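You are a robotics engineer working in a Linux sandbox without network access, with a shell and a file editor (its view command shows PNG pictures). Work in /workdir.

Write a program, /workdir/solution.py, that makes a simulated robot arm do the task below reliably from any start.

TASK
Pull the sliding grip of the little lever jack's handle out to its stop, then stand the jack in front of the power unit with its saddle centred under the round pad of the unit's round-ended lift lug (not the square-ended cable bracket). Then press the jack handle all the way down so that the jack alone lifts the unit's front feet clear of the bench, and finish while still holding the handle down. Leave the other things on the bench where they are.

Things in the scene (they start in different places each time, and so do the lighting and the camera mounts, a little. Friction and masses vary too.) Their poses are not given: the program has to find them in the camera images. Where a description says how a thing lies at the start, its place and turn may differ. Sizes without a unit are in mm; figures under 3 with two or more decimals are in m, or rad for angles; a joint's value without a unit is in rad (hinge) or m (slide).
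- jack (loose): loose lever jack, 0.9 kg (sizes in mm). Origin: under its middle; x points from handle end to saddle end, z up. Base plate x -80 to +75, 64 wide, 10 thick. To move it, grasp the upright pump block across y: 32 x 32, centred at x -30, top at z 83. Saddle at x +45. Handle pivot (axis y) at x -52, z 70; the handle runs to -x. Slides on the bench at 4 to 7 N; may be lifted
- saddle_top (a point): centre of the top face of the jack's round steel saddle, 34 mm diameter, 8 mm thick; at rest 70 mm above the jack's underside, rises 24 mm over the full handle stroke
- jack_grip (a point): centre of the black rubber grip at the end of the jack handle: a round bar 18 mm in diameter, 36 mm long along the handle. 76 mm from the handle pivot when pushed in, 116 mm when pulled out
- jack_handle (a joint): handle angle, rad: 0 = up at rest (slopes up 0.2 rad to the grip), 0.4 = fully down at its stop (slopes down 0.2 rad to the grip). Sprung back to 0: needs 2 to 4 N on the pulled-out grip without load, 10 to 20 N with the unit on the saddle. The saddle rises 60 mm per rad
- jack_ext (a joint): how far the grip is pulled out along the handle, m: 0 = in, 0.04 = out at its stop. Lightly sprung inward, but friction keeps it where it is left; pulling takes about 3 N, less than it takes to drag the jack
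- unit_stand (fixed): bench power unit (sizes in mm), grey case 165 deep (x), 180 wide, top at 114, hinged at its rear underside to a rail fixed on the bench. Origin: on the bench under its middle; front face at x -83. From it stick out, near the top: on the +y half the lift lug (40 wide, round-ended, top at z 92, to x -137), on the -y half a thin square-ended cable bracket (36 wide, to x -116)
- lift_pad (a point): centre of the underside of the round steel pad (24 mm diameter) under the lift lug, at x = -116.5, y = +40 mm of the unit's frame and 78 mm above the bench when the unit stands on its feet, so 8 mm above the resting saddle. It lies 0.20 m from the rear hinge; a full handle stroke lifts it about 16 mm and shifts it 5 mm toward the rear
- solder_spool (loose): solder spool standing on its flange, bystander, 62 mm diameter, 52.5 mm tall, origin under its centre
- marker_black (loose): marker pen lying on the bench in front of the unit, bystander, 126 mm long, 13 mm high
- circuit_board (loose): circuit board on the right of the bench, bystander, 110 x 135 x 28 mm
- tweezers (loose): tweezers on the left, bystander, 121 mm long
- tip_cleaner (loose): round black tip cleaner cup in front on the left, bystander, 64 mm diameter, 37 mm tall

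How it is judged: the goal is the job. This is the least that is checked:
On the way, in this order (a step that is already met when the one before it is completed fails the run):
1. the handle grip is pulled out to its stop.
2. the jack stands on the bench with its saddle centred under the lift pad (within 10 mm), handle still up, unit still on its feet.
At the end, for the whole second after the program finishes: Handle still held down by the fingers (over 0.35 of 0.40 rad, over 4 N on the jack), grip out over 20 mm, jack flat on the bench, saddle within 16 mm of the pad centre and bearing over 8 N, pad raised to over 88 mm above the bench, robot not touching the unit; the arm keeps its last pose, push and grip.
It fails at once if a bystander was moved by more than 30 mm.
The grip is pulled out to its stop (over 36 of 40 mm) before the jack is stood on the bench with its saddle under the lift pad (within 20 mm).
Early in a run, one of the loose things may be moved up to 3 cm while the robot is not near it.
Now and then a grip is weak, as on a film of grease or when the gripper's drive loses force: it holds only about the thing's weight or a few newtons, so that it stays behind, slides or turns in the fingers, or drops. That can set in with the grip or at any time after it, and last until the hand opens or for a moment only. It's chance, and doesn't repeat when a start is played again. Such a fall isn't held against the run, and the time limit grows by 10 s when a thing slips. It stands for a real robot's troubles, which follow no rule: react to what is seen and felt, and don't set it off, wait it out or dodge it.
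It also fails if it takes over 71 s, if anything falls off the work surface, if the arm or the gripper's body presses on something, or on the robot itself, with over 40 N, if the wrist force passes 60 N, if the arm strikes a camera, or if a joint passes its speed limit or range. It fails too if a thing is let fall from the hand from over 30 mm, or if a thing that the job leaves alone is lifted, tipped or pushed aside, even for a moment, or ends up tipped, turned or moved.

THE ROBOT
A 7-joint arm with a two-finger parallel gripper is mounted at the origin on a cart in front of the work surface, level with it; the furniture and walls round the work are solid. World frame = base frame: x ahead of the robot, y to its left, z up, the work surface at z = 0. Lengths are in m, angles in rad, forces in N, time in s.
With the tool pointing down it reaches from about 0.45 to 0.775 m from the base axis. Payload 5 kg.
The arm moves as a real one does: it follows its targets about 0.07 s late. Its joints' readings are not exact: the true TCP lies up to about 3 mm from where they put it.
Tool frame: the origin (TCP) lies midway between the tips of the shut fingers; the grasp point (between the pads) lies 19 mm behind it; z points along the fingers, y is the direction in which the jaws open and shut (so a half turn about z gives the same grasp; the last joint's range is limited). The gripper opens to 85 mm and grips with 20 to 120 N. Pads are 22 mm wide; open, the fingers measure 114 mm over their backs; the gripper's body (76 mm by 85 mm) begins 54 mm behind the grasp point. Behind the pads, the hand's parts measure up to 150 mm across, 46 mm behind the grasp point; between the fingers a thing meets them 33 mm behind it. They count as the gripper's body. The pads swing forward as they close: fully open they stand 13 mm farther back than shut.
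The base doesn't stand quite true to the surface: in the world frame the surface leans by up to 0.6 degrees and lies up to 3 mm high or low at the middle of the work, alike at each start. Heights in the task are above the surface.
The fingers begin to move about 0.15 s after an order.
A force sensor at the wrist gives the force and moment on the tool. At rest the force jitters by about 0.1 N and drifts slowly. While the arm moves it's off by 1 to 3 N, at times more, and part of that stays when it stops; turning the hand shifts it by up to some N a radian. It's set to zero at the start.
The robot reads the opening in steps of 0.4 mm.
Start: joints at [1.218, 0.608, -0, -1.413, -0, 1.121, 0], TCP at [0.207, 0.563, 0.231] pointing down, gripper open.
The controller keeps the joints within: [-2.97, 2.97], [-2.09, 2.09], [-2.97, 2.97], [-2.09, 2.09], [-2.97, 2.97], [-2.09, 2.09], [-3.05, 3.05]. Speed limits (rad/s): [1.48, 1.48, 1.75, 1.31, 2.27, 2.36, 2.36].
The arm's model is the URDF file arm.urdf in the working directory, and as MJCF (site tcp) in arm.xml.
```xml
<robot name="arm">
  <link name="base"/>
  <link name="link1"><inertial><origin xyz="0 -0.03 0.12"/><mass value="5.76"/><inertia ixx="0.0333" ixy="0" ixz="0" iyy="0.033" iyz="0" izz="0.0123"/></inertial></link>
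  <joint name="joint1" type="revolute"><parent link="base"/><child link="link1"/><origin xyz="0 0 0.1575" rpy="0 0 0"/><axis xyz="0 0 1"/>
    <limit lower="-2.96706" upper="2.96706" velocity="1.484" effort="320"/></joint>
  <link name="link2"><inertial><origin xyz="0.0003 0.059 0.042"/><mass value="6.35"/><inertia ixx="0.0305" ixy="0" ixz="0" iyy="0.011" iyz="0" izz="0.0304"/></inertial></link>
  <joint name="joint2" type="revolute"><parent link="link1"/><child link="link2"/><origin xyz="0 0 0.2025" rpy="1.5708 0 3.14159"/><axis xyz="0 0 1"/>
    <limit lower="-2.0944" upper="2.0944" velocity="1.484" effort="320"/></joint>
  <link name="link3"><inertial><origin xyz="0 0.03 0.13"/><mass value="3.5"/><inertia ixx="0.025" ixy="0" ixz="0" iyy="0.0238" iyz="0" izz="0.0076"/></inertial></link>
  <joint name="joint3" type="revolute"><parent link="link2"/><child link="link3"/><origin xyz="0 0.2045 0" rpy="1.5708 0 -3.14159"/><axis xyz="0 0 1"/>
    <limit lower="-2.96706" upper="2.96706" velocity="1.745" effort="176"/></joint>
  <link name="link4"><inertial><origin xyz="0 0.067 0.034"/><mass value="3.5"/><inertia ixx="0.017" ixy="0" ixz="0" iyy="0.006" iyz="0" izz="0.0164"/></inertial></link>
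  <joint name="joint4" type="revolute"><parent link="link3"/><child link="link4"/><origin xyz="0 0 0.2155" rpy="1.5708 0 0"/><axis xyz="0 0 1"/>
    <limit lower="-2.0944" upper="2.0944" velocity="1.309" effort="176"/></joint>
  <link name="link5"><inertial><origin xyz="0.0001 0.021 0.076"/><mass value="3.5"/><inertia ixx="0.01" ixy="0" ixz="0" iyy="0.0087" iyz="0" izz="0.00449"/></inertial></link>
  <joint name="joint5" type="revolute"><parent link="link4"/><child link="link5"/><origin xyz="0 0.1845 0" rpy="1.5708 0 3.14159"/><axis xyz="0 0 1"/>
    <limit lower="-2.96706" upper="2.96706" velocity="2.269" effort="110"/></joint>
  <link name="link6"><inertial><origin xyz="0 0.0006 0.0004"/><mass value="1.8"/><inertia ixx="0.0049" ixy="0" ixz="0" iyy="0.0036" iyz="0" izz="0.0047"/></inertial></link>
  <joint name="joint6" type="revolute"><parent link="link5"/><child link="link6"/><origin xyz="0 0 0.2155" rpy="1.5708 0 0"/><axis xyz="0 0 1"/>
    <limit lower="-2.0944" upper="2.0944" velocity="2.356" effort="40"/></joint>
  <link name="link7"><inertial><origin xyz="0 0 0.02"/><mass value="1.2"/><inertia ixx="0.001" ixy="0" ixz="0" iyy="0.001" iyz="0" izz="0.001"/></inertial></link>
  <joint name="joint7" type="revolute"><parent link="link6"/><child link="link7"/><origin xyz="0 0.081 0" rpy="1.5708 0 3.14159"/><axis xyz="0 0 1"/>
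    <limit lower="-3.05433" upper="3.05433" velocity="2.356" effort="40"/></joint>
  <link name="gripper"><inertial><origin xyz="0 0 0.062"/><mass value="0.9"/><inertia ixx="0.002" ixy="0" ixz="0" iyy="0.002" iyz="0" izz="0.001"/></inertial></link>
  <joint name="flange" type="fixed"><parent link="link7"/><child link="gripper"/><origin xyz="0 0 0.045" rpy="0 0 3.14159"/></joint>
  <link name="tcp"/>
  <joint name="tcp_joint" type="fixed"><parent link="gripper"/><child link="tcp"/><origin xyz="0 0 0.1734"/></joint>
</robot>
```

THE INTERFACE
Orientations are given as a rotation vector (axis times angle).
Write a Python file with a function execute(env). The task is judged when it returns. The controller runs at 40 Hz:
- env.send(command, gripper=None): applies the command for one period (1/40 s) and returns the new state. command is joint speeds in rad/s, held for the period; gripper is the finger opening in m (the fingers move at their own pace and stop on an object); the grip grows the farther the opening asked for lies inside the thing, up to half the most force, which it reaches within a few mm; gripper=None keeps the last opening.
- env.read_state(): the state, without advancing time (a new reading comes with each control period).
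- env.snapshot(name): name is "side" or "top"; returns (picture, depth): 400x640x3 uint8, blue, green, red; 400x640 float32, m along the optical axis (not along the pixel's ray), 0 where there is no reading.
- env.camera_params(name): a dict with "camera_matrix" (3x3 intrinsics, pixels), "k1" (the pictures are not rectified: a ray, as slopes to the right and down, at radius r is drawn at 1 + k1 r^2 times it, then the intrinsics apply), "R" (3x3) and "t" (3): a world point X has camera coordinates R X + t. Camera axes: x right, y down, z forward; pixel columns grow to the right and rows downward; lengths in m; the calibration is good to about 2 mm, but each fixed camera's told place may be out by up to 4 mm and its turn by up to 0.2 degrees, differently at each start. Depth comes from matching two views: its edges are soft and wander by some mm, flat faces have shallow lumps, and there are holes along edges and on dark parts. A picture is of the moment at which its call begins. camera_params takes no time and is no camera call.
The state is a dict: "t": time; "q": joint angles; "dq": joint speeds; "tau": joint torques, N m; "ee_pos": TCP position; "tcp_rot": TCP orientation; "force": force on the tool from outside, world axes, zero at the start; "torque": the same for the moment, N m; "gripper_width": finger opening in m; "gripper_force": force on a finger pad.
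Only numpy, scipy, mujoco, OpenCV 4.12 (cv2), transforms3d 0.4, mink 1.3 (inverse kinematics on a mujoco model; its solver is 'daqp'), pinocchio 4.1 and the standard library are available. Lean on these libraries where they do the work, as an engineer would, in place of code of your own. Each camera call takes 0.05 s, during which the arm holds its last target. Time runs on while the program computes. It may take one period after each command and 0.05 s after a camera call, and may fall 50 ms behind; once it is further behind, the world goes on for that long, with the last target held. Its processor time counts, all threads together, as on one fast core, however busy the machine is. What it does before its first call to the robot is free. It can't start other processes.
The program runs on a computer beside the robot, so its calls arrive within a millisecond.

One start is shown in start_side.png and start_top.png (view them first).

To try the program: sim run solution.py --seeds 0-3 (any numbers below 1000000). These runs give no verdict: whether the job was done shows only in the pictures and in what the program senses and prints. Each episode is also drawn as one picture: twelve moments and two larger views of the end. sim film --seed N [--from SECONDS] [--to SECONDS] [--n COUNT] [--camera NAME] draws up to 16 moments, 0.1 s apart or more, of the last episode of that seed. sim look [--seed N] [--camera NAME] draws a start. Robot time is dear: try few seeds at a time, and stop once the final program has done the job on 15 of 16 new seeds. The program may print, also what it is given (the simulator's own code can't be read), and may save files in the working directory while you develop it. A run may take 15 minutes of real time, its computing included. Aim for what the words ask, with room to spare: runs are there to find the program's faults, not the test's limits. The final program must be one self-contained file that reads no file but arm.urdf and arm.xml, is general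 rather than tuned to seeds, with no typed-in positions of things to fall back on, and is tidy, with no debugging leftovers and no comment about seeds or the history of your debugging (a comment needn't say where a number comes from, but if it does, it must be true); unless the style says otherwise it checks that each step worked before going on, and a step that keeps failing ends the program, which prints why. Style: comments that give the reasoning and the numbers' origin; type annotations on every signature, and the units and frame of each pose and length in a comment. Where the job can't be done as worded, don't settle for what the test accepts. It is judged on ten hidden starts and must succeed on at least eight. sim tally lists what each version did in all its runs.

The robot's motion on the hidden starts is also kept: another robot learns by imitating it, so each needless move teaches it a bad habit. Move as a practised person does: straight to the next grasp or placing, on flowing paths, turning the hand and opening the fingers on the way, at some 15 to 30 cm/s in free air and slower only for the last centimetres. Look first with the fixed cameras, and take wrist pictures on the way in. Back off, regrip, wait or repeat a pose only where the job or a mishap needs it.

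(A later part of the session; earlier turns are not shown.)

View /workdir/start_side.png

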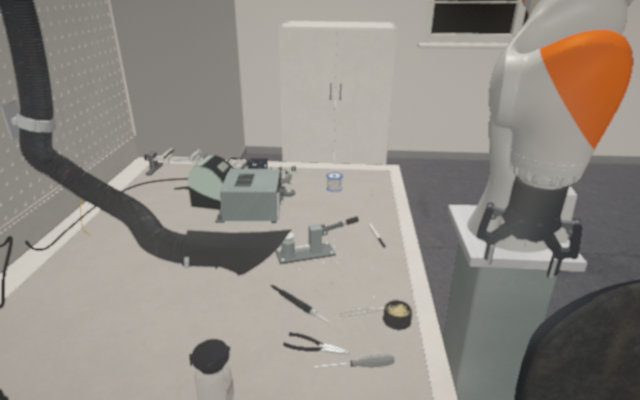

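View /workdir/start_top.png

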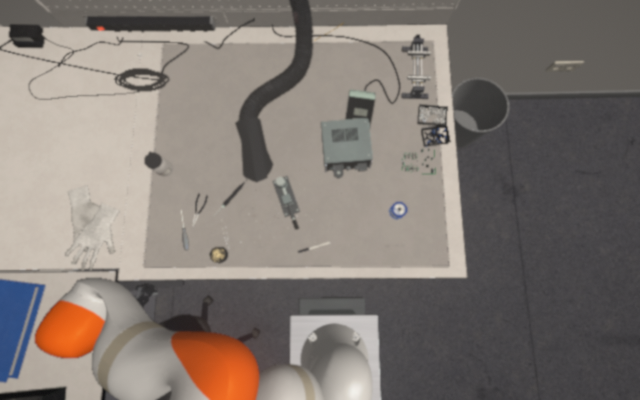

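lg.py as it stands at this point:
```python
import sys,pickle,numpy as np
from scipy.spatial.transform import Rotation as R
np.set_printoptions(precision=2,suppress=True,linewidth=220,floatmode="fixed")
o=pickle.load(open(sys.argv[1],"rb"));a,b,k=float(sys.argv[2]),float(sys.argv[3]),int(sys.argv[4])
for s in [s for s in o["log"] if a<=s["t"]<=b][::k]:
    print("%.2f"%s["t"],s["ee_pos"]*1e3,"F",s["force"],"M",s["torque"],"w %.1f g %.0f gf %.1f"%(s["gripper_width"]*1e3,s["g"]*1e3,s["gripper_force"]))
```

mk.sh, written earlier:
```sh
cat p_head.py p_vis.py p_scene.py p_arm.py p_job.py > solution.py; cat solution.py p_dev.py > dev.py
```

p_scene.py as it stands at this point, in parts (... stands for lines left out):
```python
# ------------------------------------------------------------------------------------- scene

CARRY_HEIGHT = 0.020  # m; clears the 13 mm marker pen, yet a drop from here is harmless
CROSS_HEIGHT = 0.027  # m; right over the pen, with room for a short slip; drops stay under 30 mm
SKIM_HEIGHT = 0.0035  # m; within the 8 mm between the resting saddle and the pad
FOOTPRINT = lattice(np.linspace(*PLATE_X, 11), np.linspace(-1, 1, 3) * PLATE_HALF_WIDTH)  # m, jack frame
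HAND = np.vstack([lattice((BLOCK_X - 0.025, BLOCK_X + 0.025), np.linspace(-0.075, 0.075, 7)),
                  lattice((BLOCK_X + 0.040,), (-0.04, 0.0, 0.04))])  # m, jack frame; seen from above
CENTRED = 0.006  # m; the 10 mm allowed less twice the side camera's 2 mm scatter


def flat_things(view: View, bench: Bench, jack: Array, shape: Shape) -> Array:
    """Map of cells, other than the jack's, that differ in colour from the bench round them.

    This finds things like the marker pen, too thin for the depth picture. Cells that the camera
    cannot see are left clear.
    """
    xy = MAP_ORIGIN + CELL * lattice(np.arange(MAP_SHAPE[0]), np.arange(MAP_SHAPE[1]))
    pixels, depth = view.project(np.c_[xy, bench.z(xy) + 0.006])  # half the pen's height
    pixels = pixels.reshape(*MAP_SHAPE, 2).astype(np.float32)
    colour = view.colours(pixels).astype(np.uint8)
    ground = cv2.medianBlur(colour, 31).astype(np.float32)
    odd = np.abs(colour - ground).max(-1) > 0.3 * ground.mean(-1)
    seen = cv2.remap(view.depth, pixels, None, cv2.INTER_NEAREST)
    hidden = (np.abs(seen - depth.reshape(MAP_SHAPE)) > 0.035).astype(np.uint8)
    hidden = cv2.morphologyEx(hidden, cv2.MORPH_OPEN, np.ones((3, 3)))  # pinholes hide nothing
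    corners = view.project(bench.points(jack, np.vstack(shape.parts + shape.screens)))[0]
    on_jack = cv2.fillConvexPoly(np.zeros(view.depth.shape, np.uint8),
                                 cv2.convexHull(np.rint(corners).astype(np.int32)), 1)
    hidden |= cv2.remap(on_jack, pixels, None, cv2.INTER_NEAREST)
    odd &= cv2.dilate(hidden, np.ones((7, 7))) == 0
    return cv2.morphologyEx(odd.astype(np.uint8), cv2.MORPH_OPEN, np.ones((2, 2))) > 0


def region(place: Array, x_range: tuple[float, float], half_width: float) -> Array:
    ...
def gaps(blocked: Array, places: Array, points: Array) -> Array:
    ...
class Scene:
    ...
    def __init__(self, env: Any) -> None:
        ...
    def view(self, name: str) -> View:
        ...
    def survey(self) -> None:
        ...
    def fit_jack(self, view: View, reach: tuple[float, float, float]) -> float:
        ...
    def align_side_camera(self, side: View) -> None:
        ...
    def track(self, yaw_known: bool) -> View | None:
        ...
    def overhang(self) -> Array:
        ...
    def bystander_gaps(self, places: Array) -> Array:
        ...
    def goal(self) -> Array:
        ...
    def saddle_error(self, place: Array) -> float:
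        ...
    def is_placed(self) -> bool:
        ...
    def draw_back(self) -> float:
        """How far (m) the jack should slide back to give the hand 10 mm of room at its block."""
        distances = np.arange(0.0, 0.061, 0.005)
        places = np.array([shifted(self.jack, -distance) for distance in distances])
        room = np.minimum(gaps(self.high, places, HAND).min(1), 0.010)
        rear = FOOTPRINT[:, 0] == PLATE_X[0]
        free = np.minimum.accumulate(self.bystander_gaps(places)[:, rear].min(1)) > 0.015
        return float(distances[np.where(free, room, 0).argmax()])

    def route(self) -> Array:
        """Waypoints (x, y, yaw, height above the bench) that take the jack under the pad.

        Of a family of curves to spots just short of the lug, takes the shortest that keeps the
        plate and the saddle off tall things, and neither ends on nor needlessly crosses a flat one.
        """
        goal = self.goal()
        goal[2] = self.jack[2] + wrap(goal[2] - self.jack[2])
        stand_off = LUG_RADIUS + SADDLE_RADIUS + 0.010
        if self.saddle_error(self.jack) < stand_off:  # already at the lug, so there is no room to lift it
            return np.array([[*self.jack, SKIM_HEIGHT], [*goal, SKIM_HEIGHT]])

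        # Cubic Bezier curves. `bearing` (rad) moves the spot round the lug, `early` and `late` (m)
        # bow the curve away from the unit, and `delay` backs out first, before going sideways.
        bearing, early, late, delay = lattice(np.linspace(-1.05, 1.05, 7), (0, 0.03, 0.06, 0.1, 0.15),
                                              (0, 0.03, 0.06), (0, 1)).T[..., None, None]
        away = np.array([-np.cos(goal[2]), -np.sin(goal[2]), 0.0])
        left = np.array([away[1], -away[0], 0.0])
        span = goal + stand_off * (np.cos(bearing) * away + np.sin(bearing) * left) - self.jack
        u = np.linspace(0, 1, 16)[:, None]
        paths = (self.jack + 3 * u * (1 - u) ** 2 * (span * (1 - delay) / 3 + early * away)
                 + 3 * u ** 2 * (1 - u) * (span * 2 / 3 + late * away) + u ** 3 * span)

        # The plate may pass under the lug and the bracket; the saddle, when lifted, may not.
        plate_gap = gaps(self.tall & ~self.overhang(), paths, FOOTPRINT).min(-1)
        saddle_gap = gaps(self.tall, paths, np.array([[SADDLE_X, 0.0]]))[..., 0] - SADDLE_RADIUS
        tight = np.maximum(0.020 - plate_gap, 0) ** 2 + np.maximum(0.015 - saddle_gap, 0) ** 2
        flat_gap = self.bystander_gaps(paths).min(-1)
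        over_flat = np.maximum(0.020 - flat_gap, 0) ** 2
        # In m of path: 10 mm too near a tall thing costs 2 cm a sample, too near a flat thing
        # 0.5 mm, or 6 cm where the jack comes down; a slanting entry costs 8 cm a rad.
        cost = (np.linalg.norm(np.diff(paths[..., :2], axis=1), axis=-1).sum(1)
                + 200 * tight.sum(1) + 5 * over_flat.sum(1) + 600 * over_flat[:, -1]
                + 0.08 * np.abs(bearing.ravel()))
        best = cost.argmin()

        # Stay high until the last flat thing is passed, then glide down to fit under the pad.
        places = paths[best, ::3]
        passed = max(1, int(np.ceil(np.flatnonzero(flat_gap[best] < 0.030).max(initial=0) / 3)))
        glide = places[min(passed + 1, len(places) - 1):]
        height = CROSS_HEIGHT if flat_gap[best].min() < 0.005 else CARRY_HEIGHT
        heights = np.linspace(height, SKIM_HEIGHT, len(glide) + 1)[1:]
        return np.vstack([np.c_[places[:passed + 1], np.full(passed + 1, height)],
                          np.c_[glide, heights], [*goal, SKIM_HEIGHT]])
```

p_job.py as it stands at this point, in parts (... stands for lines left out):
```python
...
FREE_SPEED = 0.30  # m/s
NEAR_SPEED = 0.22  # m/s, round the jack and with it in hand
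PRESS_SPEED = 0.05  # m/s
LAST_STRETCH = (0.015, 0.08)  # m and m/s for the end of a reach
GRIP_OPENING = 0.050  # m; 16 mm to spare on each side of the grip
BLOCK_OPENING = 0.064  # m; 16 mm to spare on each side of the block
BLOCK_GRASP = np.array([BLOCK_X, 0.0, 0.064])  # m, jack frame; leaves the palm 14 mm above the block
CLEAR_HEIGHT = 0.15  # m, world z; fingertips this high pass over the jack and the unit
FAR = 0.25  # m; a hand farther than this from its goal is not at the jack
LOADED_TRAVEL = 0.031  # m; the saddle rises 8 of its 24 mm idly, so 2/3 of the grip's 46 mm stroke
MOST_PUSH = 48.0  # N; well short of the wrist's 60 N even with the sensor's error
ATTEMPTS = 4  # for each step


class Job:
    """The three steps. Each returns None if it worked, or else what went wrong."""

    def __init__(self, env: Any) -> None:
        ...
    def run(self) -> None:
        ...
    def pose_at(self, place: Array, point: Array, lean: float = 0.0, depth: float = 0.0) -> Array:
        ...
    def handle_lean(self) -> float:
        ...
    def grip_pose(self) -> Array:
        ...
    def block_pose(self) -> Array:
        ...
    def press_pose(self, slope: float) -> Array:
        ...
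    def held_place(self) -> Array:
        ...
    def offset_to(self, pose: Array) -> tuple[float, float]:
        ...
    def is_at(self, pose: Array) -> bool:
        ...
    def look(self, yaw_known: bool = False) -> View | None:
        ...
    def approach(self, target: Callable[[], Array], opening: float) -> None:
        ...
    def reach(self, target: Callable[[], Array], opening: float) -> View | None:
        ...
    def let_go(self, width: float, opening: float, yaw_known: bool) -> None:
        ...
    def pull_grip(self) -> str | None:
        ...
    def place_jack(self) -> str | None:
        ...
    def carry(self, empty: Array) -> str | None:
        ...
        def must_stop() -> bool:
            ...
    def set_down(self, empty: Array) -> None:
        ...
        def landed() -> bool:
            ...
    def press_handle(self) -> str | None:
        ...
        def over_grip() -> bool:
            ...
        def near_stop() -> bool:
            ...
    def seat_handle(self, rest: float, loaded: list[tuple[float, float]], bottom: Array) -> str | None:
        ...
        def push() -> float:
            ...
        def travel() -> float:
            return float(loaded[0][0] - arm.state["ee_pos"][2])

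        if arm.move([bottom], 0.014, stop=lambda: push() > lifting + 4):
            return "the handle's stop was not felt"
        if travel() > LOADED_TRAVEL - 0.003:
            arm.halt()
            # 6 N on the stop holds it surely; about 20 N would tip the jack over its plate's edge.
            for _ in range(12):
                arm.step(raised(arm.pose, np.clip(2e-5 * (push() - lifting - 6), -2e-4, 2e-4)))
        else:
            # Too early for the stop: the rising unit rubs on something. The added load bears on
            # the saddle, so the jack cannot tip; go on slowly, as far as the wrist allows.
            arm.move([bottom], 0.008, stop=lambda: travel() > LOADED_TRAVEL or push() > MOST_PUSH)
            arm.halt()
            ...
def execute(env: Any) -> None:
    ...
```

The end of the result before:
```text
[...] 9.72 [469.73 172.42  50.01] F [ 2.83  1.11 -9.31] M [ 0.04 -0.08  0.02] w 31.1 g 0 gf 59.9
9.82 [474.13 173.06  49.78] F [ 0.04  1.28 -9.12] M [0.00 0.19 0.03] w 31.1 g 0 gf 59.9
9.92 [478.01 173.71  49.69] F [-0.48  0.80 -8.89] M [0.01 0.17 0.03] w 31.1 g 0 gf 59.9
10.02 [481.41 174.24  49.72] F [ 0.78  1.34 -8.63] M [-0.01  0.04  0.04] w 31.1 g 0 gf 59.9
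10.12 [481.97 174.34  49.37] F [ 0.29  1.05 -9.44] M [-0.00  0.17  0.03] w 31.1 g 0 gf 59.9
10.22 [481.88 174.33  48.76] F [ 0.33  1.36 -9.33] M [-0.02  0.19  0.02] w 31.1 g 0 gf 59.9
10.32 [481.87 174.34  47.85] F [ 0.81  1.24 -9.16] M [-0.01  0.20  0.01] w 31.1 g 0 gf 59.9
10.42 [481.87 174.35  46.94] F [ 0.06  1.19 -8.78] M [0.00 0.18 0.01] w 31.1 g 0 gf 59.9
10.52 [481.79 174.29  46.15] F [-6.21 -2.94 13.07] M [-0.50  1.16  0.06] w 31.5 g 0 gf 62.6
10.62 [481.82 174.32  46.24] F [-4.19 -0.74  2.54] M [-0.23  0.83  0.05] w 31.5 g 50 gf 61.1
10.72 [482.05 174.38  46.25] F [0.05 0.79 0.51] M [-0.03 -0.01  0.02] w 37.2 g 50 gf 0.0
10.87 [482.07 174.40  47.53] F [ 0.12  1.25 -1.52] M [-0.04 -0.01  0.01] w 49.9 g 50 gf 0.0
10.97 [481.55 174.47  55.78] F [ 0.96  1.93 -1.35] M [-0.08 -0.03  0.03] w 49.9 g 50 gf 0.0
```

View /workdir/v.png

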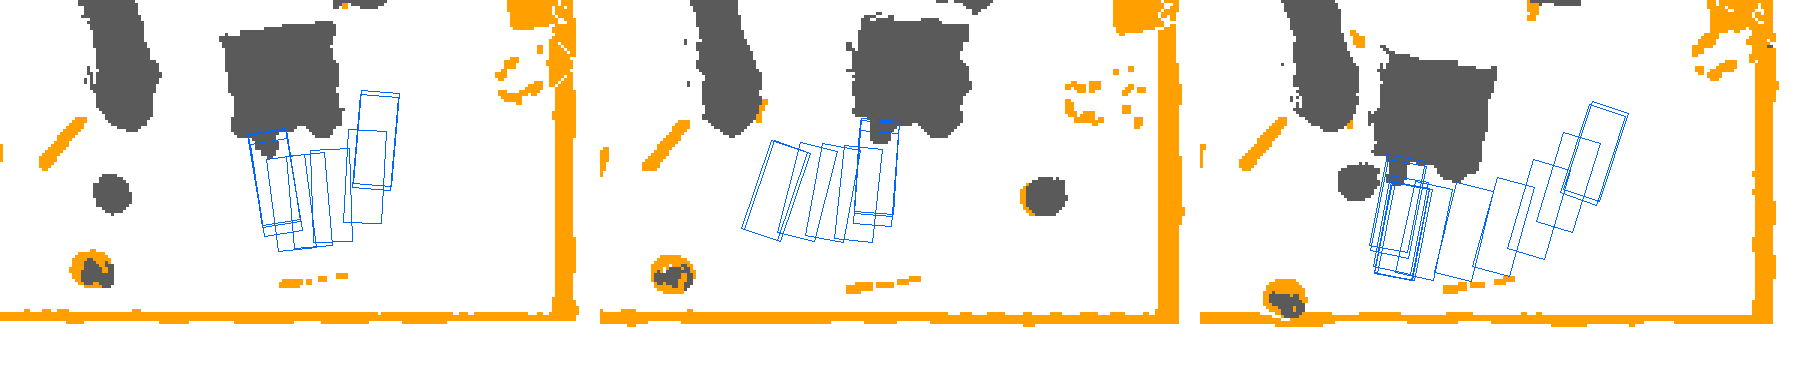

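```bash
cd /workdir; python3 lg.py data/r_271924100.pkl 7.4 11.1 3;  python3 lg.py data/r_271924100.pkl 21.2 23.1 3; python3 - <<'E'
import pickle,glob,numpy as np
exec(open("t6.py").read().split("tiles=[]")[0])
for f in ["data/r_271924100.pkl","data/r_541839830.pkl"]:
    sc=Scene(E(pickle.load(open(f,"rb"))));print(to_world(sc.unit,np.array([[.0825,-.09],[.0825,.09]])),sc.unit)
E
```

```text
7.42 [ 571.53 -170.91   63.85] F [-1.57 -2.11 -9.61] M [-0.09  0.18 -0.00] w 31.1 g 0 gf 59.8
7.49 [ 566.54 -156.74   63.95] F [ 0.48 -1.56 -9.57] M [-0.09  0.19  0.01] w 31.1 g 0 gf 59.8
7.57 [ 561.96 -142.44   64.03] F [ 2.16 -1.58 -9.65] M [-0.07  0.18 -0.00] w 31.1 g 0 gf 59.8
7.64 [ 557.89 -128.03   64.16] F [ 0.61 -1.81 -9.24] M [-0.06  0.18  0.02] w 31.1 g 0 gf 59.8
7.72 [ 554.25 -113.60   64.29] F [ 0.78 -1.13 -9.55] M [-0.06  0.19 -0.01] w 31.1 g 0 gf 59.8
7.79 [550.99 -99.02  64.37] F [  0.76  -2.36 -10.51] M [-0.06  0.19  0.01] w 31.1 g 0 gf 59.8
7.87 [548.33 -84.43  64.49] F [-0.65 -1.44 -8.29] M [-0.04  0.19 -0.00] w 31.1 g 0 gf 59.8
7.94 [546.10 -69.73  64.59] F [-1.31 -1.87 -9.70] M [-0.04  0.20 -0.00] w 31.1 g 0 gf 59.8
8.02 [544.42 -55.03  64.69] F [-1.07 -1.41 -9.79] M [-0.03  0.20  0.01] w 31.1 g 0 gf 59.8
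8.09 [543.26 -40.25  64.79] F [-0.54 -0.97 -9.32] M [-0.04  0.21 -0.00] w 31.1 g 0 gf 59.8
8.17 [542.63 -25.52  64.89] F [ 0.26 -1.33 -8.73] M [-0.03  0.21  0.01] w 31.1 g 0 gf 59.8
8.24 [542.57 -10.74  64.76] F [ 0.48 -1.37 -9.36] M [-0.02  0.20  0.00] w 31.1 g 0 gf 59.8
8.32 [542.97   2.94  63.84] F [  0.04   0.18 -11.89] M [0.22 0.18 0.01] w 31.1 g 0 gf 59.9
8.39 [543.55  13.02  62.51] F [  0.97   0.25 -10.33] M [ 0.12  0.17 -0.01] w 31.1 g 0 gf 59.9
8.47 [544.13  20.31  61.12] F [  0.14   0.21 -10.23] M [0.06 0.17 0.01] w 31.1 g 0 gf 59.9
8.54 [544.73  26.35  59.76] F [  0.48  -1.75 -10.02] M [ 0.03  0.17 -0.00] w 31.1 g 0 gf 59.9
8.62 [545.48  31.65  58.45] F [ 1.80 -3.55 -7.92] M [-0.37 -0.10 -0.08] w 31.1 g 0 gf 59.9
8.69 [545.85  36.00  57.42] F [  1.05   0.86 -10.32] M [ 0.18 -0.05 -0.07] w 31.1 g 0 gf 60.0
8.77 [546.07  36.91  57.55] F [-0.78 -2.20 -7.06] M [-0.05  0.23 -0.03] w 31.1 g 0 gf 60.1
8.84 [546.03  36.85  57.27] F [-1.61 -2.21 -5.69] M [0.01 0.33 0.02] w 31.1 g 0 gf 60.2
8.92 [546.02  36.78  56.95] F [-1.71 -2.08 -5.66] M [0.04 0.34 0.01] w 31.1 g 0 gf 60.0
8.99 [546.01  36.75  56.40] F [-1.83 -2.16 -5.41] M [0.04 0.32 0.03] w 31.1 g 0 gf 59.7
9.07 [546.03  36.78  55.76] F [-1.88 -1.74 -5.31] M [0.06 0.32 0.05] w 31.1 g 0 gf 59.7
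9.14 [546.01  36.73  55.09] F [-1.59 -2.31 -5.39] M [0.06 0.32 0.02] w 31.1 g 0 gf 59.7
9.22 [546.00  36.79  54.41] F [-2.05 -2.30 -4.96] M [0.07 0.32 0.04] w 31.1 g 0 gf 59.7
9.29 [546.02  36.78  53.75] F [-1.79 -2.03 -5.50] M [0.06 0.32 0.04] w 31.1 g 0 gf 59.7
9.37 [546.03  36.76  53.07] F [-1.77 -2.39 -5.32] M [0.06 0.32 0.03] w 31.1 g 0 gf 59.7
9.44 [546.00  36.65  52.44] F [-5.40 -6.05  8.63] M [-0.49  0.99 -0.02] w 31.1 g 0 gf 61.4
9.52 [546.00  36.67  52.49] F [-3.59 -3.78 -0.48] M [-0.22  0.69  0.00] w 31.1 g 64 gf 60.3
9.59 [546.00  36.64  52.50] F [-3.59 -3.81 -0.34] M [-0.22  0.68  0.00] w 31.1 g 64 gf 60.3
9.67 [546.33  36.75  52.58] F [ 0.39 -2.25  0.16] M [-0.03  0.00  0.01] w 40.7 g 64 gf 0.0
9.79 [546.31  36.81  52.19] F [ 0.74 -1.64  1.40] M [-0.03 -0.02  0.01] w 59.1 g 64 gf 0.0
9.87 [545.46  36.84  48.93] F [ 0.55 -1.34 -0.19] M [-0.04 -0.01  0.00] w 64.1 g 64 gf 0.0
9.99 [544.24  36.93  45.48] F [ 0.04 -1.84 -0.46] M [-0.03  0.01  0.00] w 64.1 g 0 gf 0.0
10.07 [544.30  36.90  45.50] F [ 0.40 -1.99 -0.03] M [-0.03 -0.01 -0.00] w 64.1 g 0 gf 0.0
10.14 [544.33  36.92  45.53] F [ 0.16 -1.85 -0.06] M [-0.03  0.00  0.01] w 61.4 g 0 gf 0.0
10.22 [544.34  36.90  45.52] F [ 0.16 -1.91 -0.04] M [-0.03 -0.01  0.01] w 50.7 g 0 gf 0.0
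10.29 [544.34  36.92  45.52] F [ 0.27 -1.92  0.00] M [-0.02 -0.01  0.01] w 39.6 g 0 gf 0.0
10.37 [544.34  36.76  45.65] F [-1.50 -4.44 11.56] M [-0.20  0.31  0.07] w 31.5 g 0 gf 60.1
10.49 [544.34  36.82  45.66] F [-1.81 -3.67  5.37] M [-0.09  0.32  0.08] w 31.1 g 0 gf 59.7
10.57 [544.16  36.87  46.66] F [ 1.00 -2.32 -9.00] M [ 0.06 -0.12  0.00] w 31.1 g 0 gf 59.8
10.64 [543.94  37.01  51.88] F [ 0.68 -3.45 -8.93] M [-0.04 -0.00  0.01] w 31.1 g 0 gf 59.8
10.72 [544.23  37.57  60.40] F [ 0.05 -4.50 -5.87] M [-0.33  0.08 -0.07] w 30.7 g 0 gf 59.8
10.79 [545.01  39.75  64.98] F [-0.59 -4.67 -4.38] M [-0.48  0.12 -0.07] w 30.3 g 0 gf 59.8
10.87 [545.50  42.18  65.10] F [-2.59 -9.65  7.78] M [-1.87  0.65 -0.02] w 30.3 g 64 gf 61.7
10.94 [545.52  42.22  65.08] F [-2.57 -9.39  6.87] M [-1.67  0.57 -0.01] w 30.3 g 64 gf 61.7
11.02 [545.58  42.52  64.99] F [ 0.02 -1.97 -0.32] M [-0.03  0.01 -0.01] w 36.5 g 64 gf 0.0
21.22 [449.86  75.56 110.41] F [-0.14 -1.65 -1.13] M [-0.06 -0.24  0.00] w 0.0 g 0 gf 0.0
21.29 [449.89  75.59 106.68] F [ 0.03 -2.23 -0.41] M [-0.05 -0.25  0.01] w 0.0 g 0 gf 0.0
21.37 [449.51  75.64 102.99] F [ 0.18 -1.94  0.34] M [-0.05 -0.23  0.01] w 0.0 g 0 gf 0.0
21.44 [448.82  75.75  99.33] F [-1.07 -2.05  3.38] M [ 0.02  0.14 -0.00] w 0.0 g 0 gf 1.1
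21.52 [448.17  75.81  95.64] F [-1.84 -2.15  2.03] M [0.01 0.14 0.01] w 0.0 g 0 gf 1.1
21.59 [447.52  75.88  91.95] F [-0.93 -1.67  2.59] M [ 0.01  0.17 -0.01] w 0.0 g 0 gf 1.2
21.67 [446.98  76.00  88.23] F [-0.95 -1.77  1.96] M [0.02 0.18 0.01] w 0.0 g 0 gf 1.2
21.74 [446.59  76.03  84.55] F [-1.32 -1.67 10.44] M [0.05 0.37 0.01] w -0.0 g 0 gf 5.1
21.82 [446.47  76.11  80.97] F [-1.74 -1.76 13.20] M [0.03 0.50 0.02] w -0.0 g 0 gf 6.4
21.89 [446.29  76.16  77.28] F [-2.01 -1.97 12.97] M [0.05 0.59 0.01] w -0.0 g 0 gf 6.6
21.97 [446.18  76.14  73.50] F [-2.03 -3.06 12.86] M [0.06 0.67 0.02] w -0.0 g 0 gf 6.7
22.04 [446.20  76.10  69.76] F [-1.87 -2.07 13.53] M [0.08 0.77 0.02] w -0.0 g 0 gf 6.8
22.12 [446.21  76.12  66.02] F [-2.75 -2.37 13.83] M [0.08 0.84 0.04] w -0.0 g 0 gf 7.0
22.19 [446.31  76.13  62.31] F [-3.02 -2.06 19.16] M [0.10 1.09 0.01] w -0.0 g 0 gf 9.9
22.27 [446.41  76.13  59.28] F [-2.22 -2.06 25.14] M [0.08 1.17 0.02] w -0.0 g 0 gf 12.9
22.34 [446.46  76.12  58.05] F [-2.38 -1.81 26.37] M [0.09 1.24 0.04] w -0.0 g 0 gf 13.4
22.42 [446.48  76.13  57.43] F [-2.57 -2.53 28.51] M [0.08 1.36 0.02] w -0.0 g 0 gf 14.3
22.49 [446.56  76.15  56.88] F [-2.51 -2.28 28.29] M [0.07 1.34 0.03] w -0.0 g 0 gf 14.3
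22.57 [446.57  76.13  56.32] F [-2.64 -2.21 30.12] M [0.07 1.38 0.04] w -0.0 g 0 gf 15.1
22.64 [446.64  76.19  55.77] F [-2.57 -2.09 32.22] M [0.07 1.45 0.04] w -0.0 g 0 gf 16.2
22.72 [446.59  76.16  55.21] F [-3.20 -1.97 34.18] M [0.10 1.61 0.05] w -0.0 g 0 gf 17.2
22.79 [446.66  76.15  54.66] F [-3.42 -1.84 35.21] M [0.10 1.71 0.03] w -0.0 g 0 gf 17.7
22.87 [446.64  76.15  54.06] F [-3.09 -2.28 35.38] M [0.11 1.76 0.03] w -0.0 g 0 gf 17.9
22.94 [446.59  76.19  53.47] F [-3.84 -2.13 37.51] M [0.14 1.93 0.04] w -0.0 g 0 gf 18.8
23.02 [446.61  76.17  52.92] F [-4.02 -1.87 39.82] M [0.15 2.11 0.03] w -0.0 g 0 gf 19.9
23.09 [446.58  76.19  52.34] F [-5.08 -2.20 42.17] M [0.18 2.31 0.04] w -0.0 g 0 gf 21.0
[[ 0.84980978 -0.10663059]
 [ 0.87462888  0.07165012]] [ 0.78050734 -0.00611481 -0.13832461]
[[ 0.846621   -0.10583784]
 [ 0.8801222   0.0710171 ]] [ 0.78231309 -0.00205566 -0.18720941]
```

```bash
cd /workdir; python3 - <<'E'
s=open("p_scene.py").read()
a=s.index("CARRY_HEIGHT = ");b=s.index("SKIM_HEIGHT =")
s=s[:a]+"""CARRY_HEIGHT = 0.017  # m; clears the 13 mm marker pen even if it was not seen
CROSS_HEIGHT = 0.027  # m; right over the pen, with room for a short slip; drops stay under 30 mm
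"""+s[b:]
s=s.replace("height = CROSS_HEIGHT if flat_gap[best].min() < 0.005 else CARRY_HEIGHT","height = np.interp(flat_gap[best].min(), (0.005, 0.025), (CROSS_HEIGHT, CARRY_HEIGHT))")
s=s.replace("np.arange(0.0, 0.061, 0.005)","np.arange(0.0, 0.091, 0.005)").replace("> 0.3 * ground","> 0.22 * ground")
open("p_scene.py","w").write(s)
s=open("p_job.py").read()
s=s.replace("ATTEMPTS = 4  # for each step","ATTEMPTS = 6  # for each step; a repeat takes about 3 s of the 71 s allowed")
s=s.replace("""            arm.move([bottom], 0.008, stop=lambda: travel() > LOADED_TRAVEL or push() > MOST_PUSH)
""","""            arm.move([bottom], 0.008, stop=lambda: push() > MOST_PUSH
                     or travel() > LOADED_TRAVEL and push() > lifting + 5)
""")
open("p_job.py","w").write(s)
E
sh mk.sh; python3 - <<'E'
import pickle,glob,numpy as np
exec(open("t6.py").read().split("tiles=[]")[0])
T=[];seen=set()
for f in sorted(glob.glob("data/r_*")):
    o=pickle.load(open(f,"rb"));k=round(float(o["par"]["top"]["t"][0]),6)
    if k in seen or len(o["pics"])<5: continue
    seen.add(k);sc=Scene(E(o))
    # first picture taken while the block is held
    t0=[s["t"] for s in o["log"] if abs(s["gripper_width"]-.0313)<.001 and s["gripper_force"]>40]
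    if not t0: continue
    s0=[s for s in o["log"] if s["t"]==t0[2]][0];x=Rotation.from_rotvec(s0["tcp_rot"]).apply([1,0,0]);sc.jack=shifted(np.r_[s0["ee_pos"][:2],np.arctan2(x[1],x[0])],.03)
    p=[p for p in o["pics"] if p[0]>t0[0]][0]
    f2=flat_things(View(*p[2],sc.params["side"]),sc.bench,sc.jack,jack_shape(.04))
    im=np.full((*MAP_SHAPE,3),255,np.uint8);im[f2]=(0,220,0);im[sc.flat]=(0,160,255);im[sc.tall]=(90,90,90)
    sc.flat|=f2;im=cv2.resize(im,None,fx=3,fy=3,interpolation=cv2.INTER_NEAREST)
    for q in sc.route():
        w=(to_world(q[:3],lattice(PLATE_X,(-.032,.032))[[0,1,3,2]])-MAP_ORIGIN)/CELL*3+1
        cv2.polylines(im,[w[:,::-1].astype(np.int32)],True,(255,100,0))
    T.append(im[::-1,::-1][150:-30,120:-100])
while len(T)%4: T.append(T[0]*0)
cv2.imwrite("v.png",np.vstack([np.hstack(T[i:i+4]) for i in range(0,len(T),4)]))
E
```

View /workdir/v.png

```bash
cd /workdir; cat p_vis.py | sed -n 95,300p; cat p_scene.py
```

```text
Traceback (most recent call last):
  File "<stdin>", line 12, in <module>
IndexError: list index out of range
```

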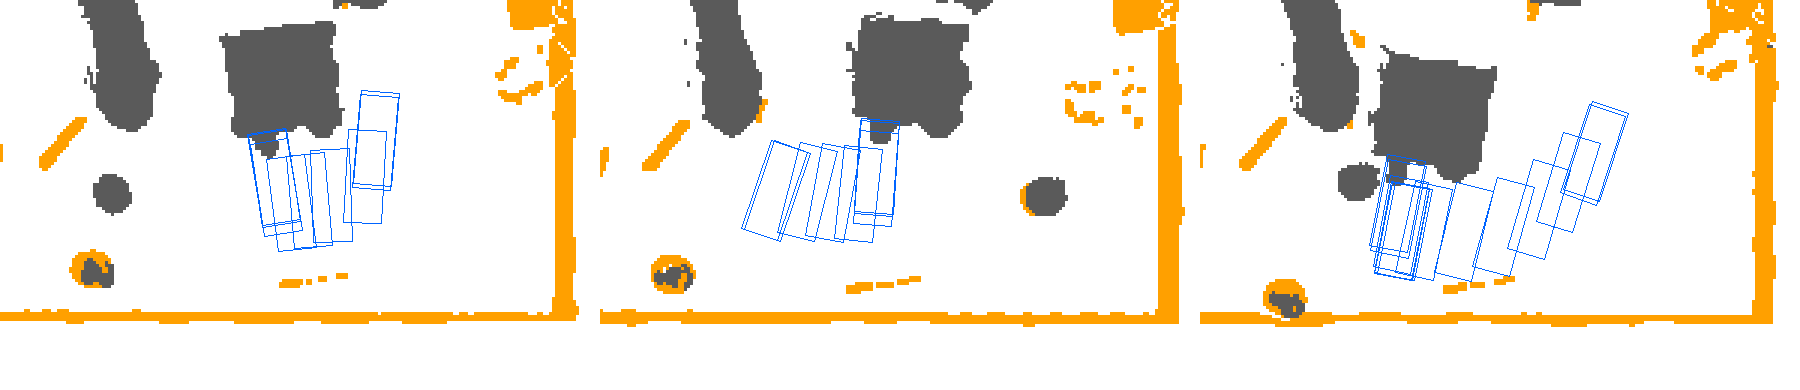

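```text
        lattice(across, np.linspace(-0.08, 0.08, 4), (CASE_TOP,)),
        lattice(across, (-0.105, 0.105), (0.0,)),
        lattice((0.098,), across, (0.0,)),
        lattice((-0.105, -0.120), PAD[1] + np.array([-0.008, 0.0, 0.008]), (LUG_TOP,)),
        lattice((-0.125,), (-0.005, 0.005, 0.075, 0.085), (0.0,))])


# ------------------------------------------------------------------------------------ vision

CELL = 0.005  # m; bench maps are a little coarser than the top camera's 4 mm pixels
MAP_ORIGIN = np.array([0.20, -0.60])  # m, world xy; the maps cover the arm's reach and the unit
MAP_SHAPE = (160, 240)
MATCH = 0.3  # share of an outline that must lie on edges; unhidden things give 0.65 or more
LINEAR_LIGHT = (255 * np.linspace(0, 1, 256) ** 2.2).astype(np.float32)


def map_cells(xy: Array) -> tuple[Array, Array]:
    """Map indices of world xy points, clamped to the map."""
    index = np.rint((xy - MAP_ORIGIN) / CELL).astype(np.int32)
    return index[..., 0].clip(0, MAP_SHAPE[0] - 1), index[..., 1].clip(0, MAP_SHAPE[1] - 1)


@dataclass
class Bench:
    """The bench as a plane through z = 0 in the middle of the maps."""

    slope: Array  # dz/dx and dz/dy, world frame

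    def z(self, xy: Array) -> Array:
        """World height (m) of the bench at world xy."""
        return (xy - MAP_ORIGIN - CELL * np.array(MAP_SHAPE) / 2) @ self.slope

    def points(self, places: Array, points: Array) -> Array:
        """World xyz (..., n, 3) of a thing's own points (n, 3) when it stands at `places`."""
        xy = to_world(places, points)
        return np.concatenate([xy, (self.z(xy) + points[:, 2])[..., None]], -1)


class View:
    """One picture from a fixed camera, with its calibration."""

    def __init__(self, picture: Array, depth: Array, params: dict[str, Any]) -> None:
        # The lens blurs in linear light; with the gamma left in, edges would creep into dark parts.
        self.picture = cv2.LUT(picture, LINEAR_LIGHT)
        self.depth = depth
        self.matrix, self.k1 = params["camera_matrix"], params["k1"]
        self.rotation, self.translation = params["R"], params["t"]

    def project(self, points: Array) -> tuple[Array, Array]:
        """Pixels (..., 2) and depths (m) of world points (..., 3)."""
        local = points @ self.rotation.T + self.translation
        ray = local[..., :2] / local[..., 2:]
        ray = ray * (1 + self.k1 * (ray ** 2).sum(-1, keepdims=True))
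        return ray * np.diag(self.matrix)[:2] + self.matrix[:2, 2], local[..., 2]

    def cloud(self) -> Array:
        """World points (n, 3) of the depth readings over the mapped part of the bench."""
        far = MAP_ORIGIN + CELL * np.array(MAP_SHAPE)
        corners = self.project(lattice(*zip(MAP_ORIGIN, far), (0.0,)))[0]
        mapped = np.zeros(self.depth.shape, np.uint8)
        cv2.fillConvexPoly(mapped, cv2.convexHull(corners.astype(np.int32)), 1)
        row, column = np.nonzero(mapped & (self.depth > 0))
        drawn = (np.c_[column, row] - self.matrix[:2, 2]) / np.diag(self.matrix)[:2]
        ray = drawn
        for _ in range(2):  # the distortion is a few per cent, so this converges at once
            ray = drawn / (1 + self.k1 * (ray ** 2).sum(1, keepdims=True))
        local = np.c_[ray, np.ones(len(ray))] * self.depth[row, column, None]
        return (local - self.translation) @ self.rotation

    def colours(self, pixels: Array) -> Array:
        """Interpolated colours (a, b, 3) at pixels (a, b, 2)."""
        return cv2.remap(self.picture, pixels.astype(np.float32), None, cv2.INTER_LINEAR,
                         borderMode=cv2.BORDER_REPLICATE)

    def contrast(self, pixels: Array, normals: Array, dark: bool) -> Array:
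        """Colour change (0..255) over one pixel along outward `normals`, at pixels (a, b, 2).

        For a thing that is `dark` against the bench, only brightening outward counts.
        """
        change = self.colours(pixels + normals / 2) - self.colours(pixels - normals / 2)
        return np.maximum(change.mean(-1), 0) if dark else np.sqrt((change ** 2).mean(-1))

    def hidden(self, points: Array, margin: float = 0.05) -> Array:
        """Which world points (n, 3) have something over `margin` m nearer in or beside their pixel."""
        pixels, depth = self.project(points)
        around = np.rint(pixels[:, None] + lattice((-2, 0, 2), (-2, 0, 2))).astype(np.float32)
        seen = cv2.remap(self.depth, around, None, cv2.INTER_NEAREST)
        return ((seen > 0) & (seen < depth[:, None] - margin)).any(1) | (seen == 0).all(1)


def height_map(view: View) -> tuple[Bench, Array]:
    """The bench's lean, and a map of heights (m) above it, from the top camera's depth."""
    cloud = view.cloud()
    design = np.c_[cloud[:, :2], np.ones(len(cloud))]
    height = cloud[:, 2]
    for band in (0.020, 0.008, 0.006):  # closes in on twice the depth noise of 3 mm
        flat = np.abs(height) < band
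        plane = np.linalg.lstsq(design[flat], cloud[flat, 2], rcond=None)[0]
        height = cloud[:, 2] - design @ plane
    # The plane's level is not kept: the depth's bias is larger than the 3 mm the bench may be off.
    heights = np.zeros(MAP_SHAPE, np.float32)
    low = height < 0.25  # anything higher is the arm or the hose passing overhead
    np.maximum.at(heights, map_cells(cloud[low, :2]), height[low].astype(np.float32))
    return Bench(plane[:2]), heights


def detect(heights: Array, relief: Array, anchor: Array) -> tuple[Array, float]:
    """The place at which a relief best matches the height map, and its mean misfit (m).

    `anchor` is the middle of a flat top (x, y, height, width; m, thing's frame). Only map cells
    with such a top round them are tried for it, each at every turn.
    """
    level = (np.abs(cv2.medianBlur(heights, 3) - anchor[2]) < 0.015).astype(np.uint8)
    inset = cv2.distanceTransform(level, cv2.DIST_L2, 3) * CELL
    cells = np.argwhere((inset > 0.3 * anchor[3]) & (inset < 0.8 * anchor[3]))
    if not len(cells):
        return np.zeros(3), np.inf
    yaws = np.radians(np.arange(-180, 180, 5))
    places = np.c_[np.repeat(MAP_ORIGIN + CELL * cells, len(yaws), 0), np.tile(yaws, len(cells))]
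    found = heights[map_cells(to_world(places, relief[:, :2] - anchor[:2]))]
    misfit = np.minimum(np.abs(found - relief[:, 2]), 0.04).mean(1)  # capped: holes, neighbours
    best = misfit.argmin()
    return shifted(places[best], -anchor[0], -anchor[1]), float(misfit[best])


def outline(view: View, bench: Bench, shape: Shape, place: Array) -> tuple[Array, Array]:
    """Points (m, thing's frame) about a pixel apart on a thing's outline, and its image normals."""
    hulls, points, normals = [], [], []
    for index, part in enumerate(shape.parts + shape.screens):
        pixels = view.project(bench.points(place, part))[0].astype(np.float32)
        order = cv2.convexHull(pixels, returnPoints=False)[:, 0]
        hulls.append(pixels[order])
        if index >= len(shape.parts):
            continue
        for start, end in zip(order, np.roll(order, -1)):
            side = pixels[end] - pixels[start]
            length = float(np.hypot(*side))
            count = round(length)
            if count:
                along = (np.arange(count)[:, None] + 0.5) / count
                points.append(part[start] + along * (part[end] - part[start]))
                normals.append(np.tile([side[1] / length, -side[0] / length], (count, 1)))
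    points, normals = np.vstack(points), np.vstack(normals)
    # A point is on the outline if no part lies just outside it, within the picture's blur.
    outside = view.project(bench.points(place, points))[0] + 1.5 * normals
    free = [all(cv2.pointPolygonTest(hull, tuple(pixel), False) < 0 for hull in hulls)
            for pixel in outside.tolist()]
    return points[free], normals[free]


def fit(view: View, bench: Bench, shape: Shape, guess: Array,
        reach: tuple[float, float, float]) -> tuple[Array, float]:
    """The place that lays a thing's outline on the picture's edges, and the share that matches.

    Searches within `reach` (world x and y in m, yaw in rad) of the guess, then refines to a
    fraction of a pixel. A coordinate whose reach is zero is known and stays as it is.
    """
    points, normals = outline(view, bench, shape, guess)
    steps = (0.005, 0.007, 0.07)  # each moves the outline by a pixel or so, less than the blur
    trials = guess + lattice(*(step * np.arange(-round(far / step), round(far / step) + 1)
                               for far, step in zip(reach, steps)))
    pixels = view.project(bench.points(trials, points[::4]))[0]
    place = trials[np.tanh(view.contrast(pixels, normals[::4], shape.dark) / 15).sum(1).argmax()]

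    points, normals = outline(view, bench, shape, place)
    total = len(points)
    visible = ~view.hidden(bench.points(place, points))
    points, normals = points[visible], normals[visible]
    if len(points) < 20:
        return place, 0.0
    offsets = np.arange(-2.0, 2.01, 0.25)  # pixels along the normal
    nudges = np.vstack([np.zeros(3), 1e-4 * np.diag(np.sign(reach))])
    swell = 0.0  # pixels; glare eats into dark things all round, which must not shift the fit
    for _ in range(6):
        pixels = view.project(bench.points(place + nudges, points))[0] + swell * normals
        jacobian = np.c_[((pixels[1:] - pixels[0]) * normals).sum(-1).T / 1e-4, np.ones(len(points))]
        profile = view.contrast(pixels[0, :, None] + offsets[:, None] * normals[:, None],
                                normals[:, None], shape.dark)
        peak = profile.max(1)
        # The edge is at the centre of the profile's crest; faint and stray edges count less.
        crest = np.maximum(profile - 0.7 * peak[:, None], 0) + 1e-6
        residual = crest @ offsets / crest.sum(1)
        weight = np.minimum(peak / 15, 1) / np.sqrt(1 + (residual / 0.6) ** 2)
        step = np.linalg.lstsq(jacobian * weight[:, None], residual * weight, rcond=None)[0]
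        place, swell = place + step[:3], float(np.clip(swell + step[3], -0.8, 0.3))
    return place, float(((np.abs(residual) < 0.7) & (peak > 5)).sum() / total)


def grip_extension(view: View, bench: Bench, jack: Array) -> float:
    """How far the grip is out (m): where along the handle the black 36 mm stretch lies."""
    step = 0.0005
    reach = np.arange(0.040, 0.160, step)
    pixels = view.project(bench.points(jack, on_handle(reach)))[0]
    grey = view.colours(pixels[None])[0].mean(1)
    # The bright rod ends at the grip's inner end, which shows as the steepest fall in grey.
    fall = -np.gradient(cv2.GaussianBlur(grey[None], (0, 0), 3)[0])
    width = round(GRIP_LENGTH / step)
    score = fall[:-width] - fall[width:]
    return float(reach[score.argmax()] + GRIP_LENGTH / 2 - GRIP_IN)


# ------------------------------------------------------------------------------------- scene

CARRY_HEIGHT = 0.017  # m; clears the 13 mm marker pen even if it was not seen
CROSS_HEIGHT = 0.027  # m; right over the pen, with room for a short slip; drops stay under 30 mm
SKIM_HEIGHT = 0.0035  # m; within the 8 mm between the resting saddle and the pad
FOOTPRINT = lattice(np.linspace(*PLATE_X, 11), np.linspace(-1, 1, 3) * PLATE_HALF_WIDTH)  # m, jack frame
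HAND = np.vstack([lattice((BLOCK_X - 0.025, BLOCK_X + 0.025), np.linspace(-0.075, 0.075, 7)),
                  lattice((BLOCK_X + 0.040,), (-0.04, 0.0, 0.04))])  # m, jack frame; seen from above
CENTRED = 0.006  # m; the 10 mm allowed less twice the side camera's 2 mm scatter


def flat_things(view: View, bench: Bench, jack: Array, shape: Shape) -> Array:
    """Map of cells, other than the jack's, that differ in colour from the bench round them.

    This finds things like the marker pen, too thin for the depth picture. Cells that the camera
    cannot see are left clear.
    """
    xy = MAP_ORIGIN + CELL * lattice(np.arange(MAP_SHAPE[0]), np.arange(MAP_SHAPE[1]))
    pixels, depth = view.project(np.c_[xy, bench.z(xy) + 0.006])  # half the pen's height
    pixels = pixels.reshape(*MAP_SHAPE, 2).astype(np.float32)
    colour = view.colours(pixels).astype(np.uint8)
    ground = cv2.medianBlur(colour, 31).astype(np.float32)
    odd = np.abs(colour - ground).max(-1) > 0.22 * ground.mean(-1)
    seen = cv2.remap(view.depth, pixels, None, cv2.INTER_NEAREST)
    hidden = (np.abs(seen - depth.reshape(MAP_SHAPE)) > 0.035).astype(np.uint8)
    hidden = cv2.morphologyEx(hidden, cv2.MORPH_OPEN, np.ones((3, 3)))  # pinholes hide nothing
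    corners = view.project(bench.points(jack, np.vstack(shape.parts + shape.screens)))[0]
    on_jack = cv2.fillConvexPoly(np.zeros(view.depth.shape, np.uint8),
                                 cv2.convexHull(np.rint(corners).astype(np.int32)), 1)
    hidden |= cv2.remap(on_jack, pixels, None, cv2.INTER_NEAREST)
    odd &= cv2.dilate(hidden, np.ones((7, 7))) == 0
    return cv2.morphologyEx(odd.astype(np.uint8), cv2.MORPH_OPEN, np.ones((2, 2))) > 0


def region(place: Array, x_range: tuple[float, float], half_width: float) -> Array:
    """Map of the cells inside a rectangle given in a thing's own frame (m)."""
    corners = to_world(place, lattice(x_range, (-half_width, half_width)))
    cells = np.rint((corners - MAP_ORIGIN) / CELL).astype(np.int32)[:, ::-1]
    return cv2.fillConvexPoly(np.zeros(MAP_SHAPE, np.uint8), cv2.convexHull(cells.copy()), 1) > 0


def gaps(blocked: Array, places: Array, points: Array) -> Array:
    """Distance (m) to the nearest blocked map cell from a thing's own points, at each of its places."""
    room = cv2.distanceTransform((~blocked).astype(np.uint8), cv2.DIST_L2, 5) * CELL
    index = ((to_world(places, points) - MAP_ORIGIN) / CELL).astype(np.float32)
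    row, column = index.reshape(-1, len(points), 2).transpose(2, 0, 1)
    found = cv2.remap(room, column, row, cv2.INTER_LINEAR, borderMode=cv2.BORDER_REPLICATE)
    return found.reshape(index.shape[:-1])


class Scene:
    """Where things are. All places are in the world frame as the top camera sees it."""

    def __init__(self, env: Any) -> None:
        self.env = env
        self.params = {name: dict(env.camera_params(name)) for name in ("top", "side")}
        self.survey()

    def view(self, name: str) -> View:
        """A new picture from the named camera."""
        return View(*self.env.snapshot(name), self.params[name])

    def survey(self) -> None:
        """Find everything from scratch; the arm must be out of both cameras' way."""
        for _ in range(3):  # the pictures' noise is new each time
            top, side = self.view("top"), self.view("side")
            self.bench, heights = height_map(top)
            jack, jack_misfit = detect(heights, jack_relief(),
                                       np.array([BLOCK_X, 0.0, BLOCK_TOP, BLOCK_WIDTH]))
            unit, unit_misfit = detect(heights, unit_relief(),
                                       np.array([0.0, 0.0, CASE_TOP, 2 * CASE_HALF[0]]))
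            if max(jack_misfit, unit_misfit) > 0.015:  # true matches give 3 to 6 mm
                continue
            near = (0.010, 0.010, 0.14)  # the height map's cells and turns, twice over
            self.unit, unit_match = fit(top, self.bench, unit_shape(), unit, near)
            self.jack, self.extension = jack, grip_extension(top, self.bench, jack)
            jack_match = self.fit_jack(top, near)
            self.extension = grip_extension(top, self.bench, self.jack)
            if min(jack_match, unit_match) > MATCH:
                break
        else:
            raise StepFailed("the top camera does not show both the jack and the power unit")
        self.align_side_camera(side)
        covered = (region(self.jack, (-0.095, 0.090), 0.047)  # the jack and its soft depth edge
                   | region(self.jack, (-0.160 - self.extension, 0.0), 0.025))
        heights = np.where(covered, 0, cv2.medianBlur(heights, 3))
        self.tall = heights > 0.018  # in the way of the carried jack
        self.high = heights > 0.060  # in the way of the hand
        self.flat = flat_things(top, self.bench, self.jack, jack_shape(self.extension))

    def fit_jack(self, view: View, reach: tuple[float, float, float]) -> float:
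        """Update the jack's place from a picture; returns the share of its outline that matches."""
        place, match = fit(view, self.bench, jack_shape(self.extension), self.jack, reach)
        if match > MATCH:
            self.jack = place
        return match

    def align_side_camera(self, side: View) -> None:
        """Shift the side camera's calibration until it agrees with the top camera.

        Its slanting view turns a few mm of calibration error into up to 30 mm along y. Once it
        is aligned on the jack and the unit, it can follow the jack while the arm hides it from above.
        """
        eye = -side.translation @ side.rotation
        shifts = []
        for shape, place, middle in ((unit_shape(), self.unit, [[-0.04, 0.0, CASE_TOP]]),
                                     (jack_shape(self.extension), self.jack, [[-0.04, 0.0, 0.03]])):
            found, match = fit(side, self.bench, shape, place, (0.015, 0.035, 0.0))
            if match > MATCH:
                told, seen = self.bench.points(np.array([place, found]), np.array(middle))[:, 0]
                shifts.append(eye + (seen - eye) * (told[1] - eye[1]) / (seen[1] - eye[1]) - told)
        if not shifts:
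            raise StepFailed("the side camera shows neither the jack nor the power unit")
        self.params["side"]["t"] = side.translation + side.rotation @ np.mean(shifts, 0)

    def track(self, yaw_known: bool) -> View | None:
        """Update the jack's place from a new side picture, which is returned; None if it is lost.

        The search covers a 30 mm push or slip. This view tells yaw only to about 0.05 rad, so
        the old yaw is kept unless the picture clearly differs.
        """
        view = self.view("side")
        yaw = self.jack[2]
        match = self.fit_jack(view, (0.040, 0.042, 0.0 if yaw_known else 0.21))
        if 0 < abs(self.jack[2] - yaw) < 0.06:
            self.jack[2] = yaw
            self.fit_jack(view, (0.002, 0.002, 0.0))
        return view if match > MATCH else None

    def overhang(self) -> Array:
        """Map of the strip before the unit's face, where the lug and the bracket stick out."""
        return region(self.unit, (-0.150, -0.095), 0.068)

    def bystander_gaps(self, places: Array) -> Array:
        """Distance (m) from each `FOOTPRINT` point to anything but the unit, for each of `places`."""
        fringe = cv2.dilate(self.tall.astype(np.uint8), np.ones((7, 7))) > 0  # a tall thing's sides
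        unit = self.overhang() | region(self.unit, (-0.097, 0.100), CASE_HALF[1] + 0.015)
        return gaps((self.tall | self.flat & ~fringe) & ~unit, places, FOOTPRINT)

    def goal(self) -> Array:
        """The jack's place with its saddle under the pad.

        That is square to the unit, or turned and shifted a little if a bystander is within 10 mm.
        Centred, the plate's nose is only 3.5 mm from the unit's face, so the saddle is held back
        by 1 mm, or as far as keeps the nose's corner 2.5 mm off.
        """
        turn, left = lattice((0, -0.07, 0.07, -0.14, 0.14), (0, -0.0025, 0.0025, -0.005, 0.005)).T
        nose = (PLATE_X[1] - SADDLE_X) * np.cos(turn) + PLATE_HALF_WIDTH * np.abs(np.sin(turn))
        back = np.maximum(0.001, nose + 0.0025 - (-PAD[0] - CASE_HALF[0]))
        places = np.array([shifted(shifted(self.unit, PAD[0] - b, PAD[1] + y, t), -SADDLE_X)
                           for b, y, t in zip(back, left, turn)])
        crowding = np.maximum(0.010 - self.bystander_gaps(places).min(1), 0)
        off_centre = np.hypot(back, left)
        cost = crowding + 0.3 * off_centre + 0.015 * np.abs(turn)  # only a clear gain is worth it
        return places[np.where(off_centre < CENTRED - 0.0005, cost, np.inf).argmin()]

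    def saddle_error(self, place: Array) -> float:
        """Distance (m) in the bench plane from the saddle of a jack at `place` to the pad's centre."""
        return float(np.linalg.norm(shifted(place, SADDLE_X)[:2] - shifted(self.unit, *PAD)[:2]))

    def is_placed(self) -> bool:
        """Whether the saddle is centred, or nearly as well as a crowded goal lets it be."""
        return self.saddle_error(self.jack) < max(CENTRED, self.saddle_error(self.goal()) + 0.003)

    def draw_back(self) -> float:
        """How far (m) the jack should slide back to give the hand 10 mm of room at its block."""
        distances = np.arange(0.0, 0.091, 0.005)
        places = np.array([shifted(self.jack, -distance) for distance in distances])
        room = np.minimum(gaps(self.high, places, HAND).min(1), 0.010)
        rear = FOOTPRINT[:, 0] == PLATE_X[0]
        free = np.minimum.accumulate(self.bystander_gaps(places)[:, rear].min(1)) > 0.015
        return float(distances[np.where(free, room, 0).argmax()])

    def route(self) -> Array:
        """Waypoints (x, y, yaw, height above the bench) that take the jack under the pad.

        Of a family of curves to spots just short of the lug, takes the shortest that keeps the
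        plate and the saddle off tall things, and neither ends on nor needlessly crosses a flat one.
        """
        goal = self.goal()
        goal[2] = self.jack[2] + wrap(goal[2] - self.jack[2])
        stand_off = LUG_RADIUS + SADDLE_RADIUS + 0.010
        if self.saddle_error(self.jack) < stand_off:  # already at the lug, so there is no room to lift it
            return np.array([[*self.jack, SKIM_HEIGHT], [*goal, SKIM_HEIGHT]])

        # Cubic Bezier curves. `bearing` (rad) moves the spot round the lug, `early` and `late` (m)
        # bow the curve away from the unit, and `delay` backs out first, before going sideways.
        bearing, early, late, delay = lattice(np.linspace(-1.05, 1.05, 7), (0, 0.03, 0.06, 0.1, 0.15),
                                              (0, 0.03, 0.06), (0, 1)).T[..., None, None]
        away = np.array([-np.cos(goal[2]), -np.sin(goal[2]), 0.0])
        left = np.array([away[1], -away[0], 0.0])
        span = goal + stand_off * (np.cos(bearing) * away + np.sin(bearing) * left) - self.jack
        u = np.linspace(0, 1, 16)[:, None]
        paths = (self.jack + 3 * u * (1 - u) ** 2 * (span * (1 - delay) / 3 + early * away)
                 + 3 * u ** 2 * (1 - u) * (span * 2 / 3 + late * away) + u ** 3 * span)

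        # The plate may pass under the lug and the bracket; the saddle, when lifted, may not.
        plate_gap = gaps(self.tall & ~self.overhang(), paths, FOOTPRINT).min(-1)
        saddle_gap = gaps(self.tall, paths, np.array([[SADDLE_X, 0.0]]))[..., 0] - SADDLE_RADIUS
        tight = np.maximum(0.020 - plate_gap, 0) ** 2 + np.maximum(0.015 - saddle_gap, 0) ** 2
        flat_gap = self.bystander_gaps(paths).min(-1)
        over_flat = np.maximum(0.020 - flat_gap, 0) ** 2
        # In m of path: 10 mm too near a tall thing costs 2 cm a sample, too near a flat thing
        # 0.5 mm, or 6 cm where the jack comes down; a slanting entry costs 8 cm a rad.
        cost = (np.linalg.norm(np.diff(paths[..., :2], axis=1), axis=-1).sum(1)
                + 200 * tight.sum(1) + 5 * over_flat.sum(1) + 600 * over_flat[:, -1]
                + 0.08 * np.abs(bearing.ravel()))
        best = cost.argmin()

        # Stay high until the last flat thing is passed, then glide down to fit under the pad.
        places = paths[best, ::3]
        passed = max(1, int(np.ceil(np.flatnonzero(flat_gap[best] < 0.030).max(initial=0) / 3)))
        glide = places[min(passed + 1, len(places) - 1):]
        height = np.interp(flat_gap[best].min(), (0.005, 0.025), (CROSS_HEIGHT, CARRY_HEIGHT))
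        heights = np.linspace(height, SKIM_HEIGHT, len(glide) + 1)[1:]
        return np.vstack([np.c_[places[:passed + 1], np.full(passed + 1, height)],
                          np.c_[glide, heights], [*goal, SKIM_HEIGHT]])
```

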